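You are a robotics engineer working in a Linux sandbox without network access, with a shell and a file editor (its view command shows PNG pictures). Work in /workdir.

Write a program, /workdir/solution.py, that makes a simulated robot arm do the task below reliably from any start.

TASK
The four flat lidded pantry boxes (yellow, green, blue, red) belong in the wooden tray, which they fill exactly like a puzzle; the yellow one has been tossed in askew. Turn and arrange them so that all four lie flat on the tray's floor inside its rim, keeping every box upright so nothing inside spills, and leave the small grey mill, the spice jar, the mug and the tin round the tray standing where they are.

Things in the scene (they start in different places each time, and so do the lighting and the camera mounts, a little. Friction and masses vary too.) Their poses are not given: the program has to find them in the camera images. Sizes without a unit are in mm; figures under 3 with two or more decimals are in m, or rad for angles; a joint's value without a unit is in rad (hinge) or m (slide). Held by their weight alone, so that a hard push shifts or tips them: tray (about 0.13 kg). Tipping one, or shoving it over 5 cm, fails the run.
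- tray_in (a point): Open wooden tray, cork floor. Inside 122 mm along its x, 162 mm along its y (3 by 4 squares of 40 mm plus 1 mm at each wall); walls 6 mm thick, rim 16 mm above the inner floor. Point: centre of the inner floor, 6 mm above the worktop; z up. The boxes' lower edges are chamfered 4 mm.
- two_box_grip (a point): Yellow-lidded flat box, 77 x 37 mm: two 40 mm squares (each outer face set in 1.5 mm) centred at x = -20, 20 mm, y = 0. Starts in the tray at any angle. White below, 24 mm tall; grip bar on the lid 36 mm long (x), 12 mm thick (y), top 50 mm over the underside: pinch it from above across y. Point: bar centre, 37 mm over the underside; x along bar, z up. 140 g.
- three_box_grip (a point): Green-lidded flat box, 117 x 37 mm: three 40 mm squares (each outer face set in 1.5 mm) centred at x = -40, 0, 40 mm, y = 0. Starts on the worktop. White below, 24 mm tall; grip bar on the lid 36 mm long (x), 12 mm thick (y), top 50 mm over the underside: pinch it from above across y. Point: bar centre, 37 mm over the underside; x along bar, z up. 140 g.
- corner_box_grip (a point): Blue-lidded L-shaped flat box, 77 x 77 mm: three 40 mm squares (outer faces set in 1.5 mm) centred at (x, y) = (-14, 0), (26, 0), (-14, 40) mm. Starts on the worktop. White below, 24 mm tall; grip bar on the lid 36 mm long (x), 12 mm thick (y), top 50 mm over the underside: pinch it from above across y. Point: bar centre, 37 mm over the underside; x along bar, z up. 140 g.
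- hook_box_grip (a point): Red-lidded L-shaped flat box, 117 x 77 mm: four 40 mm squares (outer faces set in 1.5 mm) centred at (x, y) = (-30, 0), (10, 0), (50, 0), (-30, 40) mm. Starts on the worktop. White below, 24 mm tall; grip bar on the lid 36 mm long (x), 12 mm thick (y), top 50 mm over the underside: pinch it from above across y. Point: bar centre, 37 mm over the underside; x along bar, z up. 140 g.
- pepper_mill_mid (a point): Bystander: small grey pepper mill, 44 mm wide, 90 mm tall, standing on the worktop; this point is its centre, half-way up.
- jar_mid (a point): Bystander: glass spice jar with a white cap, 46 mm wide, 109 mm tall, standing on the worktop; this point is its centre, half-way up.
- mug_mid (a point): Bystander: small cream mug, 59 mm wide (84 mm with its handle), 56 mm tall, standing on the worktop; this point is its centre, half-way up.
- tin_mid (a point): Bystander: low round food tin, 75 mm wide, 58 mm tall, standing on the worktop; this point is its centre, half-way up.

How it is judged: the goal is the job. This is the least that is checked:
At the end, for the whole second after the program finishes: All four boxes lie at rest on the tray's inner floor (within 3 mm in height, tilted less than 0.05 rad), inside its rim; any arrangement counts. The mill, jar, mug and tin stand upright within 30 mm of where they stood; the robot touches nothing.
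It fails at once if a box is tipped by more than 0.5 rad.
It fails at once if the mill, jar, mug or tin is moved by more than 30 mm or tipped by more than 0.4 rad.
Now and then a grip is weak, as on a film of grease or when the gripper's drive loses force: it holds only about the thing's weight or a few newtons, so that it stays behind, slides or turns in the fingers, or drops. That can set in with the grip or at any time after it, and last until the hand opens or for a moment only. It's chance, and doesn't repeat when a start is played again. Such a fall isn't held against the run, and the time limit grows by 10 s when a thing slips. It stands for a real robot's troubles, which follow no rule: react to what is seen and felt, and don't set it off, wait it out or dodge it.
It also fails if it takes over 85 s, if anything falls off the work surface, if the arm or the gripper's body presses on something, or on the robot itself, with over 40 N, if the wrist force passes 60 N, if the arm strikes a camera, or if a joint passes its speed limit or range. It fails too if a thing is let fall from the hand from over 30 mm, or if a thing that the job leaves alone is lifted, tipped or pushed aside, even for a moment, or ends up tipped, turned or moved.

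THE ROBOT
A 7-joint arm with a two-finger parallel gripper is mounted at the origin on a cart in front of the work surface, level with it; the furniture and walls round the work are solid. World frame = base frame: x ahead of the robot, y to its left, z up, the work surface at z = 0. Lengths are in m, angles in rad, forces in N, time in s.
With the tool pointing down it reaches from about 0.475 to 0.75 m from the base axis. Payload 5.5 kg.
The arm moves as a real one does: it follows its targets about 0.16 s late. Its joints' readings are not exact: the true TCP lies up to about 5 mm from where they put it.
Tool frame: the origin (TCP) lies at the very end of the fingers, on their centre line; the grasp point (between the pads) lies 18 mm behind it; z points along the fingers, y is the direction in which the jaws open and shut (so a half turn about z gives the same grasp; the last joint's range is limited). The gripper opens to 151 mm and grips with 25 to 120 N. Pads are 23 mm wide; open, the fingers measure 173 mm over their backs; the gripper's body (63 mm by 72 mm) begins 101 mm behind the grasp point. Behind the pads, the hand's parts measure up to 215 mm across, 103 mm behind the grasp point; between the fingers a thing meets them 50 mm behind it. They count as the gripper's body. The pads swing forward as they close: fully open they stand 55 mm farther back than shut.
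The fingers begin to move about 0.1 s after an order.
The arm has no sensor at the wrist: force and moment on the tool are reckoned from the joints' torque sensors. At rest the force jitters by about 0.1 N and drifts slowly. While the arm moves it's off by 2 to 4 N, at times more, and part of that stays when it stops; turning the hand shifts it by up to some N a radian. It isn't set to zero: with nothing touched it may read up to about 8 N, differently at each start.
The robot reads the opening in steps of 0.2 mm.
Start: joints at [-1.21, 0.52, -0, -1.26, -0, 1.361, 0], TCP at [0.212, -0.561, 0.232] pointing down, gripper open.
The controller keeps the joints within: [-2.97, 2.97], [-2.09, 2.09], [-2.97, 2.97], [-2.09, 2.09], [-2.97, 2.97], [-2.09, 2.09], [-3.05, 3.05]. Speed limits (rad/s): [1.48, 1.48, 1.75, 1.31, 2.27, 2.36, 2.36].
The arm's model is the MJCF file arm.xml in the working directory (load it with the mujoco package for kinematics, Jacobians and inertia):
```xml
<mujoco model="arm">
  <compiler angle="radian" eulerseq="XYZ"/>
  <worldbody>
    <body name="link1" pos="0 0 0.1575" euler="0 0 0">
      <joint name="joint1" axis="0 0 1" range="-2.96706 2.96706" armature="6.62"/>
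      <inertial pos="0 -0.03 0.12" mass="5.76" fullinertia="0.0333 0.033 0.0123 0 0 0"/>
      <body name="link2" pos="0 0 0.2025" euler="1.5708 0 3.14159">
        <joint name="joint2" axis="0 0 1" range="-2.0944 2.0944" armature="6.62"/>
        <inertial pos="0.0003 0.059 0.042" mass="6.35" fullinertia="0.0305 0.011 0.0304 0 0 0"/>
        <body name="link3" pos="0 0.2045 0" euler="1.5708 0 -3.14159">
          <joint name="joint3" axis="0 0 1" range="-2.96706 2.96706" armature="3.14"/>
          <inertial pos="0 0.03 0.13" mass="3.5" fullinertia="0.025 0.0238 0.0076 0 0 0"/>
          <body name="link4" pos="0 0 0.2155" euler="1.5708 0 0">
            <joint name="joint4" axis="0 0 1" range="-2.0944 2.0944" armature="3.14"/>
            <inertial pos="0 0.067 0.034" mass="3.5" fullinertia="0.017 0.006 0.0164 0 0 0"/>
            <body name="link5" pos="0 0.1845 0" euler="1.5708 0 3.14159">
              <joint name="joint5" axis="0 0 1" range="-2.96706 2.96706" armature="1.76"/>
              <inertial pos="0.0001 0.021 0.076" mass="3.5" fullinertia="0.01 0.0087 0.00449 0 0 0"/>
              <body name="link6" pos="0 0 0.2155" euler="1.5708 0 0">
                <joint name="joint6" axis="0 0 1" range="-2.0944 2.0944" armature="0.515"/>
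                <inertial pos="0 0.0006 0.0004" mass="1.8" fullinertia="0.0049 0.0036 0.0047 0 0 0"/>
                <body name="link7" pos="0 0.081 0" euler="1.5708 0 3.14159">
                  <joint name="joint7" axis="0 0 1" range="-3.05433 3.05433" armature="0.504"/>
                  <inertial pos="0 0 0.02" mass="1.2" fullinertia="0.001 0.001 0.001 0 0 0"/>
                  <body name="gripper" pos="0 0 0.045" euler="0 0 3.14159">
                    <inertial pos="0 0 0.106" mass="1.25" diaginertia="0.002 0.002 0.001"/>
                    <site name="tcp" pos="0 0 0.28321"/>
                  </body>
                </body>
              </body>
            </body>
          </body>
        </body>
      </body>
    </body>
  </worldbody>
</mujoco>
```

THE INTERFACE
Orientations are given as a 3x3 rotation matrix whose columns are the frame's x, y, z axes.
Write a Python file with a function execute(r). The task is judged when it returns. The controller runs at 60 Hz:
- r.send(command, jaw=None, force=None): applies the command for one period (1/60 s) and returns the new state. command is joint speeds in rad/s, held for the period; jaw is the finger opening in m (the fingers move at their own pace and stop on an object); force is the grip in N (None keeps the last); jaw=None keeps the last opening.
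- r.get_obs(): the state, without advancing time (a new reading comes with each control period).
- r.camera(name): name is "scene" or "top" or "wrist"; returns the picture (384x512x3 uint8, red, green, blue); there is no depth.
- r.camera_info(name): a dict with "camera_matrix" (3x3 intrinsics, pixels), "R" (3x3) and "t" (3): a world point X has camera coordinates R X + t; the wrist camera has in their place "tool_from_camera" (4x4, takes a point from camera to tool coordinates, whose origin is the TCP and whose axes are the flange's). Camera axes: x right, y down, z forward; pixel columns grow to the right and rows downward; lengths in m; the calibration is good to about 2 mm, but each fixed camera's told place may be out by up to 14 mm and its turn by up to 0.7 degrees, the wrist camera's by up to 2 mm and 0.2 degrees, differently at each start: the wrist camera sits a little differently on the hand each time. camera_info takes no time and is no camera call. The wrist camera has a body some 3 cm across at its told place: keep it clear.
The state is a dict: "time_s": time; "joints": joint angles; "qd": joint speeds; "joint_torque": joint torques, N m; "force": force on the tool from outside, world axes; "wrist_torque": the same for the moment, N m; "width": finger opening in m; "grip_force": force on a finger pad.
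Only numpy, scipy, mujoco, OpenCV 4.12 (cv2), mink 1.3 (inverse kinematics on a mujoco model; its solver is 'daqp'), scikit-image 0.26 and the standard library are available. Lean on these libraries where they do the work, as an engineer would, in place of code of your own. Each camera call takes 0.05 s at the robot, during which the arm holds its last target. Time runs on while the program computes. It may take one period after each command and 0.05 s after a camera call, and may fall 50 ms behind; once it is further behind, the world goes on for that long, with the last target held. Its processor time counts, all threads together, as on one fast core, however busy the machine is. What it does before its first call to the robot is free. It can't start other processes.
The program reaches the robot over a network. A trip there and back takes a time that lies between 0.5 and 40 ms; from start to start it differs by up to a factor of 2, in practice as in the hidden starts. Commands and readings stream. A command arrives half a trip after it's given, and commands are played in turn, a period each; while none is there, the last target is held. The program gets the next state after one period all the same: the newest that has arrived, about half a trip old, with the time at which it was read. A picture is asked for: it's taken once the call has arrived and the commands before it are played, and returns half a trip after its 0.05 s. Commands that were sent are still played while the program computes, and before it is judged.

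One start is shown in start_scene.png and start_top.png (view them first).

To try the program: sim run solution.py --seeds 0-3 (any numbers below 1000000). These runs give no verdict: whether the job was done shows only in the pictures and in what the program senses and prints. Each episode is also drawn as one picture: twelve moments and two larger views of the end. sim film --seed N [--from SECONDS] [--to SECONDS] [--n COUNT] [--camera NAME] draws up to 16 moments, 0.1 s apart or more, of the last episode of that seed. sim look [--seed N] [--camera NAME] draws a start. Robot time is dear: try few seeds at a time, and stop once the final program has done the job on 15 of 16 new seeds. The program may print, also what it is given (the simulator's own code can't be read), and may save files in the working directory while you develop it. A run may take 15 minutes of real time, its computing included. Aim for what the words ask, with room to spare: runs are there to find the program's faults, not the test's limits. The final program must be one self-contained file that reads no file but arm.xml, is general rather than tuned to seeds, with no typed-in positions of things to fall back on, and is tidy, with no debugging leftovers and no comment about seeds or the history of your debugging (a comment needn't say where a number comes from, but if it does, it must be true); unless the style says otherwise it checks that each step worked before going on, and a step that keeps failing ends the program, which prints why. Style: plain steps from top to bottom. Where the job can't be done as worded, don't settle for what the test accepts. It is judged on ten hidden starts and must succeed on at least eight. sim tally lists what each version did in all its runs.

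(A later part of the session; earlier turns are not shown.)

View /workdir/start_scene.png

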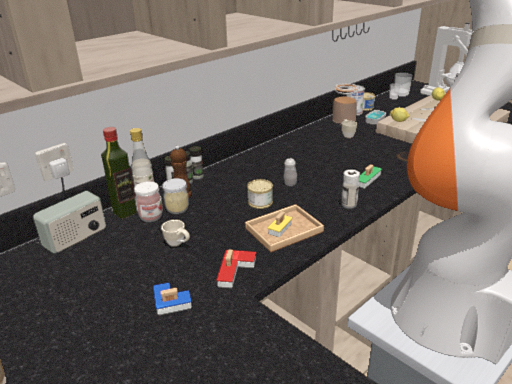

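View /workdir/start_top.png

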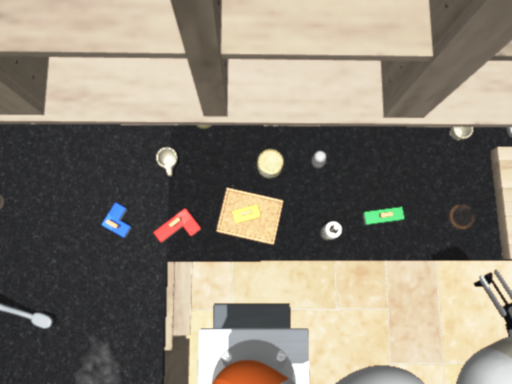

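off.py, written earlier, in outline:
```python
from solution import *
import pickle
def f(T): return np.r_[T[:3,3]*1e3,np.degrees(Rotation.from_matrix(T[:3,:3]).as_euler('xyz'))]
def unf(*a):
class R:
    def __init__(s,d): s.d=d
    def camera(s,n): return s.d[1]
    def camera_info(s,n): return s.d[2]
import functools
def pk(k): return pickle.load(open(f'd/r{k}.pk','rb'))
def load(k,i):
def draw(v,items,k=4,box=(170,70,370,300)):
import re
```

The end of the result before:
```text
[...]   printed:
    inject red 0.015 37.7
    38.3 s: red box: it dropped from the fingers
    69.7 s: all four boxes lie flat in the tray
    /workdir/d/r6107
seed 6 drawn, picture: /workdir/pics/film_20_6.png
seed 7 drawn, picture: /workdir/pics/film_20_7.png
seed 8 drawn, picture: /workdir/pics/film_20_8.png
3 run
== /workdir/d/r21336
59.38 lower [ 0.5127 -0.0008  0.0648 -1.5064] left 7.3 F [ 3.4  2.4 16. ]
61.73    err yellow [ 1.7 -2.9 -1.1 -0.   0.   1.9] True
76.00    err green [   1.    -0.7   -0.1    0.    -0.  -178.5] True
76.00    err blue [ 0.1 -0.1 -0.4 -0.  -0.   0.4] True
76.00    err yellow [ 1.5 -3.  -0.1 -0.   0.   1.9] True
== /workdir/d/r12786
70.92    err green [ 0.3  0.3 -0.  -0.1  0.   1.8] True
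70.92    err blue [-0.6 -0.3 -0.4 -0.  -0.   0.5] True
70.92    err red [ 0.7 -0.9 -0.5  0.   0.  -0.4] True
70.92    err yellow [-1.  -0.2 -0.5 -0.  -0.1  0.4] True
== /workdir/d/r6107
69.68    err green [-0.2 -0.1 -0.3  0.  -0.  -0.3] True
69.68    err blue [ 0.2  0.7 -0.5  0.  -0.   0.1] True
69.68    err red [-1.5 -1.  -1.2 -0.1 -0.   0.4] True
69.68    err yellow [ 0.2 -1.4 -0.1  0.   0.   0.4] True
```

```bash
cd /workdir; awk '$1>36 && $1<62' d/r21336.txt | awk '$2!="fit" || $NF>0.62' | cut -c1-110; grep -c fit d/r21336.txt; echo; awk '$1>37 && $1<57' d/r12786.txt | grep -v fit; python3 -c "
from off import *
I=[load(21336,i).image[...,::-1].copy() for i in range(17,33)]
for i,m in enumerate(I): cv2.putText(m,str(i+17),(5,30),0,1,(255,0,255),2)
cv2.imwrite('m.png',np.vstack([np.hstack(I[i:i+4]) for i in (0,4,8)]))"
```

View /workdir/m.png

```text
38.08   fit 18 tray (0.0001,) [466.4 -10.7  10.6  -0.   -0.   -4.5] 0.91
38.08   fit 18 green (0.0005,) [470.1  49.6  10.2  -0.    0.  176.8] 0.84
38.08   fit 18 green (0.015, 0.15, 0.15) [470.2  49.7  10.1  -0.2   0.4 176.7] 0.84
38.08   fit 18 green (0.0005,) [470.1  49.6  10.1  -0.    0.  176.8] 0.84
38.08   fit 18 green (0.015, 0.15, 0.15) [470.2  49.7  10.1  -0.2   0.5 176.7] 0.84
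38.08   fit 18 green (0.015, 0.15, 0.15) [464.3  50.2  10.8  -0.7  -6.7 177.6] 0.71
38.08   fit 18 green (0.0005,) [467.9  50.   10.8  -0.7  -6.7 177.6] 0.76
38.08   fit 18 green (0.015, 0.15, 0.15) [470.2  49.7  10.1  -0.2   0.4 176.7] 0.84
38.08   fit 18 green (0.0005,) [467.9  48.4  22.3   0.    0.   -3.5] 0.72
38.08   fit 18 green (0.015, 0.15, 0.15) [470.2  49.7  10.2   0.2  -0.4  -3.3] 0.84
38.08   fit 18 green (0.0005,) [470.2  49.7  10.2   0.2  -0.4  -3.3] 0.84
38.08   fit 18 green (0.015, 0.15, 0.15) [470.2  49.7  10.1   0.2  -0.4  -3.3] 0.84
38.08   fit 18 green (0.0005,) [467.8  48.4  22.3  -0.   -0.  176.6] 0.72
38.08   fit 18 green (0.015, 0.15, 0.15) [470.2  49.7  10.2  -0.2   0.5 176.7] 0.84
38.08   fit 18 green (0.0005,) [470.2  49.7  10.2  -0.2   0.5 176.7] 0.84
38.08   fit 18 green (0.015, 0.15, 0.15) [470.2  49.7  10.2  -0.2   0.5 176.7] 0.84
38.08   fit 18 green (0.015, 0.15, 0.15) [470.2  49.7  10.2  -0.2   0.5 176.7] 0.84
38.08   fit 18 green (0.0005,) [470.2  49.7  10.2  -0.2   0.5 176.7] 0.84
38.08   fit 18 green (0.015, 0.15, 0.15) [470.2  49.7  10.1  -0.2   0.4 176.7] 0.84
38.08   fit 18 green (0.015, 0.15, 0.15) [470.2  49.7  10.2  -0.2   0.4 176.8] 0.84
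38.08   fit 18 green (0.0005,) [470.2  49.7  10.2  -0.2   0.4 176.8] 0.84
38.08   fit 18 green (0.015, 0.15, 0.15) [470.2  49.7  10.1  -0.2   0.4 176.7] 0.84
38.08   fit 18 green (0.015, 0.15, 0.15) [470.2  49.7  10.2  -0.2   0.4 176.8] 0.84
38.08   fit 18 green (0.0005,) [470.2  49.7  10.2  -0.2   0.4 176.8] 0.84
38.08   fit 18 green (0.015, 0.15, 0.15) [470.2  49.7  10.2  -0.2   0.4 176.7] 0.84
38.08   fit 18 green (0.015, 0.15, 0.15) [470.2  49.7  10.2  -0.2   0.4 176.7] 0.84
38.08   fit 18 green (0.0005,) [470.2  49.7  10.2  -0.2   0.4 176.7] 0.84
38.08   fit 18 green (0.015, 0.15, 0.15) [470.2  49.7  10.1  -0.2   0.4 176.7] 0.84
38.08   fit 18 blue (0.015, 0.15, 0.15) [498.7  12.9  31.5  33.4 -29.9  90.5] 0.75
38.08   fit 18 blue (0.0005,) [498.7  13.   31.6  33.4 -29.9  90.5] 0.7
38.08   fit 18 blue (0.015, 0.15, 0.15) [498.6  13.2  32.1  33.7 -30.8  89.9] 0.75
38.08   fit 18 blue (0.015, 0.15, 0.15) [497.8  12.8  32.5  35.3 -30.1  89.2] 0.75
38.08   fit 18 blue (0.015, 0.15, 0.15) [496.3  13.1  43.2  34.7 -30.5  88.9] 0.75
38.08   fit 18 yellow (0.0005,) [446.1  11.3  10.   -0.    0.  173.4] 0.85
38.08   fit 18 yellow (0.015, 0.15, 0.15) [446.   11.4   8.8  -0.2  -0.1 173.5] 0.85
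38.08   fit 18 yellow (0.0005,) [446.1  11.3   9.9  -0.    0.  173.4] 0.85
38.08   fit 18 yellow (0.015, 0.15, 0.15) [446.   11.4   8.8  -0.2  -0.1 173.5] 0.85
38.08   fit 18 yellow (0.0005,) [446.1  11.3  10.3  -0.    0.  173.4] 0.85
38.08   fit 18 yellow (0.015, 0.15, 0.15) [446.   11.4   8.8  -0.2  -0.2 173.5] 0.85
38.08   fit 18 yellow (0.0005,) [446.1  11.3  10.2  -0.    0.  173.4] 0.85
38.08   fit 18 yellow (0.015, 0.15, 0.15) [446.   11.4   8.8  -0.2  -0.2 173.5] 0.85
38.08   fit 18 yellow (0.0005,) [446.1  11.3  10.3  -0.    0.  173.4] 0.85
38.08   fit 18 yellow (0.015, 0.15, 0.15) [446.   11.4   8.8  -0.2  -0.2 173.5] 0.85
38.08   fit 18 yellow (0.0005,) [446.1  11.3  10.2  -0.    0.  173.4] 0.85
38.08   fit 18 yellow (0.015, 0.15, 0.15) [446.   11.4   8.8  -0.2  -0.2 173.5] 0.85
38.08   fit 18 yellow (0.0005,) [446.1  11.3  10.3  -0.    0.  173.4] 0.85
38.08   fit 18 yellow (0.015, 0.15, 0.15) [446.   11.4   8.8  -0.2  -0.1 173.5] 0.85
38.08   fit 18 yellow (0.0005,) [446.1  11.3  10.2  -0.    0.  173.4] 0.85
38.08   fit 18 yellow (0.015, 0.15, 0.15) [446.   11.4   8.8  -0.2  -0.2 173.5] 0.85
38.08   fit 18 yellow (0.0005,) [447.4  11.2  22.   -0.    0.  173. ] 0.76
38.08   fit 18 yellow (0.015, 0.15, 0.15) [446.   11.4   8.9  -0.2  -0.1 173.5] 0.85
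38.08   fit 18 yellow (0.0005,) [446.   11.4   8.9  -0.2  -0.1 173.5] 0.85
38.08   fit 18 yellow (0.015, 0.15, 0.15) [446.   11.4   8.8  -0.2  -0.1 173.5] 0.85
38.08   fit 18 yellow (0.0005,) [447.4  11.2  22.   -0.    0.  173. ] 0.76
38.08   fit 18 yellow (0.015, 0.15, 0.15) [446.   11.4   8.9  -0.2  -0.1 173.5] 0.85
38.08   fit 18 yellow (0.0005,) [446.   11.4   8.9  -0.2  -0.1 173.5] 0.85
38.08   fit 18 yellow (0.015, 0.15, 0.15) [446.   11.4   8.8  -0.2  -0.1 173.5] 0.85
38.08   fit 18 yellow (0.0005,) [447.4  11.2  22.   -0.    0.  173. ] 0.75
38.08   fit 18 yellow (0.015, 0.15, 0.15) [446.   11.4   8.9  -0.2  -0.1 173.5] 0.85
38.08   fit 18 yellow (0.0005,) [446.   11.4   8.9  -0.2  -0.1 173.5] 0.85
38.08   fit 18 yellow (0.015, 0.15, 0.15) [446.   11.4   8.8  -0.2  -0.1 173.5] 0.85
38.08   fit 18 yellow (0.015, 0.15, 0.15) [446.   11.4   9.1   0.2   0.1  -6.5] 0.85
38.08   fit 18 yellow (0.0005,) [446.   11.4   9.1   0.2   0.1  -6.5] 0.85
38.08   fit 18 yellow (0.015, 0.15, 0.15) [446.   11.4   8.8   0.2   0.2  -6.5] 0.85
38.08   fit 18 yellow (0.015, 0.15, 0.15) [446.   11.4   9.1   0.2   0.1  -6.5] 0.85
38.08   fit 18 yellow (0.0005,) [446.   11.4   9.1   0.2   0.1  -6.5] 0.85
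38.08   fit 18 yellow (0.015, 0.15, 0.15) [446.   11.4   8.8   0.2   0.2  -6.5] 0.85
38.08   fit 18 yellow (0.015, 0.15, 0.15) [446.   11.4   9.1  -0.2  -0.1 173.5] 0.85
38.08   fit 18 yellow (0.0005,) [446.   11.4   9.1  -0.2  -0.1 173.5] 0.85
38.08   fit 18 yellow (0.015, 0.15, 0.15) [446.   11.4   8.8  -0.2  -0.2 173.5] 0.85
38.08 tray [466.4 -10.7  10.6  -0.   -0.   -4.5]
38.08    err green [ 1.1 -0.4 -0.4 -0.   0.   1.3] True
38.08    err blue [ 32.   10.5  22.   35.3 -30.1   3.8] False
38.08    err yellow [ 1.9 -0.3 -0.7 -0.   0.  -2. ] True
41.25   fit 19 blue (0.0005,) [497.9  13.3  32.5  35.3 -30.1  89.2] 0.75
41.25   fit 19 blue (0.015, 0.15, 0.15) [498.2  13.5  32.9  34.5 -30.3  89.5] 0.75
41.25   fit 19 blue (0.0005,) [497.9  13.3  32.5  35.3 -30.1  89.2] 0.75
41.25   fit 19 blue (0.015, 0.15, 0.15) [498.2  13.5  32.9  34.5 -30.3  89.5] 0.75
46.88 lower [ 0.519  -0.0021  0.0605  1.5569] left 0.0 F [3.1 2.4 3.9]
49.22   fit 20 tray (0.0001,) [466.3 -10.6  10.6  -0.   -0.   -4.5] 0.92
49.22   fit 20 green (0.0005,) [470.   49.8  10.1  -0.    0.  177.1] 0.83
49.22   fit 20 green (0.015, 0.15, 0.15) [470.2  49.8  10.5  -0.2   0.4 177. ] 0.83
49.22   fit 20 green (0.0005,) [470.   49.8  10.2  -0.    0.  177.1] 0.83
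49.22   fit 20 green (0.015, 0.15, 0.15) [470.2  49.8  10.4  -0.2   0.5 177. ] 0.83
49.22   fit 20 green (0.0005,) [465.7  50.   10.5  -0.    0.  177.1] 0.66
49.22   fit 20 green (0.015, 0.15, 0.15) [470.2  49.8  10.5  -0.2   0.5 177. ] 0.83
49.22   fit 20 green (0.0005,) [470.2  49.8  10.5  -0.2   0.5 177. ] 0.83
49.22   fit 20 green (0.015, 0.15, 0.15) [470.2  49.8  10.5  -0.2   0.4 177. ] 0.83
49.22   fit 20 green (0.0005,) [465.7  50.   10.5  -0.    0.  177.1] 0.66
49.22   fit 20 green (0.015, 0.15, 0.15) [470.2  49.8  10.5  -0.1   0.4 177. ] 0.83
49.22   fit 20 green (0.0005,) [470.2  49.8  10.5  -0.1   0.4 177. ] 0.83
49.22   fit 20 green (0.015, 0.15, 0.15) [470.2  49.8  10.5  -0.2   0.5 177. ] 0.83
49.22   fit 20 green (0.0005,) [465.7  50.   10.5   0.   -0.   -2.9] 0.67
49.22   fit 20 green (0.015, 0.15, 0.15) [470.2  49.8  10.4   0.1  -0.5  -3. ] 0.83
49.22   fit 20 green (0.0005,) [470.2  49.8  10.5   0.1  -0.5  -3. ] 0.83
49.22   fit 20 green (0.015, 0.15, 0.15) [470.2  49.8  10.5   0.2  -0.4  -3. ] 0.83
49.22   fit 20 green (0.0005,) [468.   48.5  22.2  -0.   -0.  176.8] 0.69
49.22   fit 20 green (0.015, 0.15, 0.15) [470.2  49.8  10.5  -0.2   0.4 177. ] 0.83
49.22   fit 20 green (0.0005,) [470.2  49.8  10.5  -0.2   0.4 177. ] 0.83
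49.22   fit 20 green (0.015, 0.15, 0.15) [470.2  49.8  10.5  -0.2   0.5 177. ] 0.83
49.22   fit 20 green (0.0005,) [468.1  48.5  22.2  -0.   -0.  176.8] 0.7
49.22   fit 20 green (0.015, 0.15, 0.15) [470.2  49.8  10.5  -0.2   0.4 177. ] 0.83
49.22   fit 20 green (0.0005,) [470.2  49.8  10.5  -0.2   0.4 177. ] 0.83
49.22   fit 20 green (0.015, 0.15, 0.15) [470.2  49.8  10.4  -0.2   0.5 177. ] 0.83
49.22   fit 20 green (0.0005,) [468.1  48.5  22.2   0.    0.   -3.2] 0.7
49.22   fit 20 green (0.015, 0.15, 0.15) [470.2  49.8  10.6   0.2  -0.4  -3. ] 0.83
49.22   fit 20 green (0.0005,) [470.2  49.8  10.5   0.2  -0.4  -3. ] 0.83
49.22   fit 20 green (0.015, 0.15, 0.15) [470.2  49.8  10.5   0.2  -0.4  -3. ] 0.83
49.22   fit 20 green (0.015, 0.15, 0.15) [470.2  49.8  10.5  -0.2   0.4 177. ] 0.83
49.22   fit 20 green (0.0005,) [470.2  49.8  10.5  -0.2   0.4 177. ] 0.83
49.22   fit 20 green (0.015, 0.15, 0.15) [470.2  49.8  10.5  -0.2   0.5 177. ] 0.83
49.22   fit 20 green (0.015, 0.15, 0.15) [470.2  49.8  10.6  -0.2   0.5 177. ] 0.83
49.22   fit 20 green (0.0005,) [470.2  49.8  10.5  -0.2   0.5 177. ] 0.83
49.22   fit 20 green (0.015, 0.15, 0.15) [470.2  49.8  10.5  -0.2   0.4 177. ] 0.83
49.22   fit 20 green (0.015, 0.15, 0.15) [470.2  49.8  10.5  -0.2   0.4 177. ] 0.83
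49.22   fit 20 green (0.0005,) [470.2  49.8  10.5  -0.2   0.4 177. ] 0.83
49.22   fit 20 green (0.015, 0.15, 0.15) [470.2  49.8  10.5  -0.2   0.4 177. ] 0.83
49.22   fit 20 blue (0.015, 0.15, 0.15) [497.3   9.7  29.6  28.8 -28.3  94.9] 0.75
49.22   fit 20 blue (0.0005,) [497.3   9.7  29.6  28.8 -28.3  94.8] 0.75
49.22   fit 20 blue (0.015, 0.15, 0.15) [497.1   9.8  30.5  29.  -28.6  94.7] 0.75
49.22   fit 20 blue (0.015, 0.15, 0.15) [497.4   9.6  29.6  28.7 -28.2  94.9] 0.75
49.22   fit 20 blue (0.0005,) [497.3   9.6  29.6  28.8 -28.2  94.9] 0.75
49.22   fit 20 blue (0.015, 0.15, 0.15) [497.2   9.8  30.5  29.  -28.6  94.7] 0.75
49.22   fit 20 blue (0.015, 0.15, 0.15) [497.4   9.6  29.6  28.7 -28.2  94.9] 0.75
49.22   fit 20 blue (0.0005,) [497.3   9.6  29.6  28.8 -28.2  94.9] 0.75
49.22   fit 20 blue (0.015, 0.15, 0.15) [497.1   9.8  30.5  29.  -28.6  94.7] 0.75
49.22   fit 20 blue (0.015, 0.15, 0.15) [497.4   9.7  30.   28.7 -28.3  95. ] 0.74
49.22   fit 20 blue (0.0005,) [497.3   9.7  29.9  28.7 -28.3  94.9] 0.75
49.22   fit 20 blue (0.015, 0.15, 0.15) [497.2   9.8  30.5  29.  -28.6  94.7] 0.75
49.22   fit 20 blue (0.015, 0.15, 0.15) [497.4   9.7  30.   28.7 -28.3  95. ] 0.74
49.22   fit 20 blue (0.0005,) [497.3   9.7  30.   28.7 -28.3  94.9] 0.75
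49.22   fit 20 blue (0.015, 0.15, 0.15) [497.2   9.8  30.5  29.  -28.6  94.7] 0.75
49.22   fit 20 blue (0.015, 0.15, 0.15) [497.3   9.7  30.1  28.7 -28.3  95. ] 0.75
49.22   fit 20 blue (0.0005,) [497.3   9.7  30.1  28.7 -28.3  94.9] 0.75
49.22   fit 20 blue (0.015, 0.15, 0.15) [497.2   9.8  30.4  29.  -28.6  94.7] 0.75
49.22   fit 20 blue (0.015, 0.15, 0.15) [497.1   9.9  31.1  29.  -28.5  94.8] 0.75
49.22   fit 20 blue (0.0005,) [497.    9.8  30.9  29.1 -28.5  94.7] 0.75
49.22   fit 20 blue (0.015, 0.15, 0.15) [497.2   9.8  30.5  29.  -28.6  94.7] 0.75
49.22   fit 20 yellow (0.0005,) [445.6  12.2   9.7  -0.    0.  174.6] 0.84
49.22   fit 20 yellow (0.015, 0.15, 0.15) [445.3  12.5   7.2  -0.4  -0.2 174.8] 0.85
49.22   fit 20 yellow (0.0005,) [445.6  12.3   9.5  -0.    0.  174.6] 0.84
49.22   fit 20 yellow (0.015, 0.15, 0.15) [445.3  12.5   7.2  -0.4  -0.2 174.8] 0.85
49.22   fit 20 yellow (0.0005,) [445.7  12.2  10.3  -0.    0.  174.6] 0.83
49.22   fit 20 yellow (0.015, 0.15, 0.15) [445.4  12.5   7.2  -0.4  -0.2 174.8] 0.85
49.22   fit 20 yellow (0.0005,) [445.7  12.3  10.1  -0.    0.  174.6] 0.83
49.22   fit 20 yellow (0.015, 0.15, 0.15) [445.4  12.5   7.2  -0.4  -0.2 174.8] 0.85
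49.22   fit 20 yellow (0.0005,) [445.7  12.2  10.3  -0.    0.  174.6] 0.83
49.22   fit 20 yellow (0.015, 0.15, 0.15) [445.4  12.5   7.2  -0.4  -0.2 174.8] 0.85
49.22   fit 20 yellow (0.0005,) [445.7  12.3  10.1  -0.    0.  174.6] 0.83
49.22   fit 20 yellow (0.015, 0.15, 0.15) [445.4  12.5   7.2  -0.4  -0.2 174.8] 0.85
49.22   fit 20 yellow (0.0005,) [445.7  12.2  10.3  -0.    0.  174.6] 0.83
49.22   fit 20 yellow (0.015, 0.15, 0.15) [445.3  12.5   7.2  -0.4  -0.2 174.8] 0.85
49.22   fit 20 yellow (0.0005,) [445.6  12.3  10.1  -0.    0.  174.6] 0.83
49.22   fit 20 yellow (0.015, 0.15, 0.15) [445.4  12.5   7.2  -0.4  -0.1 174.8] 0.85
49.22   fit 20 yellow (0.0005,) [446.8  12.2  21.9  -0.    0.  174.1] 0.75
49.22   fit 20 yellow (0.015, 0.15, 0.15) [445.3  12.5   7.3  -0.4  -0.2 174.8] 0.85
49.22   fit 20 yellow (0.0005,) [445.4  12.5   7.3  -0.4  -0.2 174.8] 0.85
49.22   fit 20 yellow (0.015, 0.15, 0.15) [445.3  12.5   7.2  -0.4  -0.2 174.8] 0.85
49.22   fit 20 yellow (0.0005,) [446.8  12.2  21.9  -0.    0.  174.1] 0.75
49.22   fit 20 yellow (0.015, 0.15, 0.15) [445.3  12.5   7.3  -0.4  -0.2 174.8] 0.85
49.22   fit 20 yellow (0.0005,) [445.4  12.5   7.3  -0.4  -0.2 174.8] 0.85
49.22   fit 20 yellow (0.015, 0.15, 0.15) [445.3  12.5   7.2  -0.4  -0.2 174.8] 0.85
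49.22   fit 20 yellow (0.0005,) [446.9  12.2  22.   -0.    0.  174.1] 0.75
49.22   fit 20 yellow (0.015, 0.15, 0.15) [445.4  12.5   7.3  -0.4  -0.1 174.8] 0.85
49.22   fit 20 yellow (0.0005,) [445.4  12.5   7.3  -0.4  -0.1 174.8] 0.85
49.22   fit 20 yellow (0.015, 0.15, 0.15) [445.3  12.5   7.2  -0.4  -0.2 174.8] 0.85
49.22   fit 20 yellow (0.015, 0.15, 0.15) [445.4  12.5   7.5  -0.4  -0.1 174.8] 0.85
49.22   fit 20 yellow (0.0005,) [445.4  12.5   7.5  -0.4  -0.1 174.8] 0.85
49.22   fit 20 yellow (0.015, 0.15, 0.15) [445.4  12.5   7.1  -0.4  -0.2 174.8] 0.85
49.22   fit 20 yellow (0.015, 0.15, 0.15) [445.4  12.5   7.5  -0.4  -0.1 174.8] 0.85
49.22   fit 20 yellow (0.0005,) [445.4  12.5   7.5  -0.4  -0.1 174.8] 0.85
49.22   fit 20 yellow (0.015, 0.15, 0.15) [445.4  12.5   7.1  -0.4  -0.2 174.8] 0.85
49.22   fit 20 yellow (0.015, 0.15, 0.15) [445.4  12.5   7.5   0.4   0.1  -5.2] 0.85
49.22   fit 20 yellow (0.0005,) [445.4  12.5   7.5   0.4   0.1  -5.2] 0.85
49.22   fit 20 yellow (0.015, 0.15, 0.15) [445.4  12.5   7.2   0.4   0.2  -5.2] 0.85
49.22 tray [466.3 -10.6  10.6  -0.   -0.   -4.5]
49.22    err green [ 1.  -0.5 -0.4 -0.   0.   1.6] True
49.22    err blue [ 28.6  10.7  19.   28.8 -28.3   9.4] False
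49.22    err yellow [ 2.4 -1.1 -1.  -0.   0.  -0.8] True
54.31   fit 21 blue (0.015, 0.15, 0.15) [493.1  13.4  28.4  30.2 -29.   93.7] 0.74
54.31   fit 21 blue (0.0005,) [493.1  13.4  28.4  30.2 -29.   93.7] 0.74
54.31   fit 21 blue (0.015, 0.15, 0.15) [492.9  13.5  28.5  30.6 -29.1  93.5] 0.75
54.31   fit 21 blue (0.015, 0.15, 0.15) [493.1  13.4  28.4  30.2 -29.   93.7] 0.74
54.31   fit 21 blue (0.0005,) [493.1  13.4  28.4  30.2 -29.   93.7] 0.74
54.31   fit 21 blue (0.015, 0.15, 0.15) [492.9  13.5  28.5  30.6 -29.1  93.5] 0.75
54.31   fit 21 blue (0.015, 0.15, 0.15) [493.1  13.4  28.3  30.2 -29.   93.7] 0.74
54.31   fit 21 blue (0.0005,) [493.1  13.4  28.3  30.2 -29.   93.7] 0.74
54.31   fit 21 blue (0.015, 0.15, 0.15) [492.9  13.5  28.6  30.6 -29.2  93.5] 0.75
54.31   fit 21 blue (0.015, 0.15, 0.15) [493.1  13.4  28.4  30.1 -28.9  93.7] 0.74
54.31   fit 21 blue (0.0005,) [493.1  13.4  28.4  30.1 -28.9  93.8] 0.74
54.31   fit 21 blue (0.015, 0.15, 0.15) [492.9  13.5  28.5  30.6 -29.1  93.5] 0.75
54.31   fit 21 blue (0.015, 0.15, 0.15) [493.1  13.4  28.4  30.1 -28.9  93.7] 0.74
54.31   fit 21 blue (0.0005,) [493.1  13.4  28.4  30.1 -28.9  93.8] 0.74
54.31   fit 21 blue (0.015, 0.15, 0.15) [492.9  13.5  28.5  30.6 -29.1  93.5] 0.75
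54.31   fit 21 blue (0.015, 0.15, 0.15) [493.1  13.4  28.3  30.1 -28.9  93.8] 0.74
54.31   fit 21 blue (0.0005,) [493.1  13.4  28.4  30.1 -28.9  93.8] 0.74
54.31   fit 21 blue (0.015, 0.15, 0.15) [492.9  13.5  28.5  30.6 -29.2  93.5] 0.75
54.31   fit 21 blue (0.015, 0.15, 0.15) [493.2  13.4  28.5  30.  -28.9  93.8] 0.75
54.31   fit 21 blue (0.0005,) [493.2  13.4  28.4  30.  -28.9  93.8] 0.74
54.31   fit 21 blue (0.015, 0.15, 0.15) [492.9  13.5  28.6  30.6 -29.2  93.5] 0.75
54.31   fit 21 blue (0.015, 0.15, 0.15) [493.2  13.4  28.5  30.  -28.9  93.8] 0.75
54.31   fit 21 blue (0.0005,) [493.2  13.4  28.4  30.  -28.9  93.8] 0.74
54.31   fit 21 blue (0.015, 0.15, 0.15) [492.9  13.5  28.6  30.6 -29.2  93.5] 0.75
54.31   fit 21 blue (0.015, 0.15, 0.15) [493.2  13.4  28.5  30.  -28.9  93.8] 0.75
54.31   fit 21 blue (0.0005,) [493.2  13.4  28.5  30.  -28.9  93.8] 0.74
54.31   fit 21 blue (0.015, 0.15, 0.15) [492.9  13.5  28.5  30.6 -29.2  93.5] 0.75
54.31   fit 21 blue (0.0005,) [493.6  13.1  29.4  29.  -28.1  94.4] 0.74
54.31   fit 21 blue (0.015, 0.15, 0.15) [492.9  13.5  28.5  30.6 -29.2  93.5] 0.75
54.31   fit 21 blue (0.0005,) [493.6  13.1  29.3  29.1 -28.1  94.4] 0.73
54.31   fit 21 blue (0.015, 0.15, 0.15) [492.9  13.5  28.5  30.6 -29.2  93.5] 0.75
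59.38 lower [ 0.5127 -0.0008  0.0648 -1.5064] left 7.3 F [ 3.4  2.4 16. ]
59.78 held blue None 0.008775 18
61.73   fit 23 tray (0.0001,) [463.4  -6.9  10.6   0.   -0.   -4.5] 1.0
61.73   fit 23 green (0.0005,) [467.1  53.4  10.2  -0.    0.  177.1] 1.0
61.73   fit 23 green (0.015, 0.15, 0.15) [467.2  53.2   9.5   0.8   0.4 177.1] 1.0
61.73   fit 23 blue (0.0005,) [504.5 -11.8  10.2  -0.   -0.   85.1] 1.0
61.73   fit 23 blue (0.015, 0.15, 0.15) [504.7 -11.5   9.4  -0.3  -0.7  85.1] 1.0
61.73   fit 23 yellow (0.0005,) [443.6  17.6   9.5  -0.    0.  177.4] 1.0
61.73   fit 23 yellow (0.015, 0.15, 0.15) [444.   17.6   8.1   0.6   1.5 177.1] 1.0
61.73 tray [463.4  -6.9  10.6   0.   -0.   -4.5]
61.73    err green [ 1.1 -0.4 -0.4 -0.   0.   1.7] True
61.73    err blue [ 4.3 -1.4 -0.4 -0.   0.  -0.4] False
61.73    err yellow [ 1.7 -2.9 -1.1 -0.   0.   1.9] True
418

39.12 tray [466.2  24.8   9.2   0.    0.   -9.5]
39.12    err green [ 0.3  0.4  0.1 -0.  -0.   1.7] True
39.12    err red [  9.4  16.6  13.1   0.2 -18.6   1.3] False
39.12    err yellow [-0.8 -0.2 -0.4  0.  -0.   0.4] True
45.58 lower [ 0.4853  0.066   0.0544 -0.1436] left 0.0 F [3.4 3.2 3.7]
45.98 held red [ -10.7   -0.5  -32.5   -0.1  -18.3 -179.8] 0.01035 26
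46.97 held red [ -10.7   -0.5  -32.5   -0.1  -18.3 -179.7] 0.01035 25
48.02 held red [ -10.6   -0.3  -32.5   -0.1  -18.3 -179.9] 0.01035 25
49.03 held red [ -10.7   -0.4  -32.6   -0.1  -18.3 -179.8] 0.01035 25
49.58 held red [ -10.7   -0.3  -32.6   -0.1  -18.3 -179.8] 0.01035 25
53.40 lower [ 0.4929  0.0819  0.0581 -0.1715] left 0.0 F [2.8 3.6 3.7]
55.58 tray [466.2  24.8   9.2   0.    0.   -9.5]
55.58    err green [ 0.3  0.3 -0.  -0.1 -0.   1.8] True
55.58    err red [ 0.7 -0.9 -0.2 -0.   0.  -0.3] True
55.58    err yellow [-0.9 -0.2 -0.4  0.  -0.1  0.3] True
```

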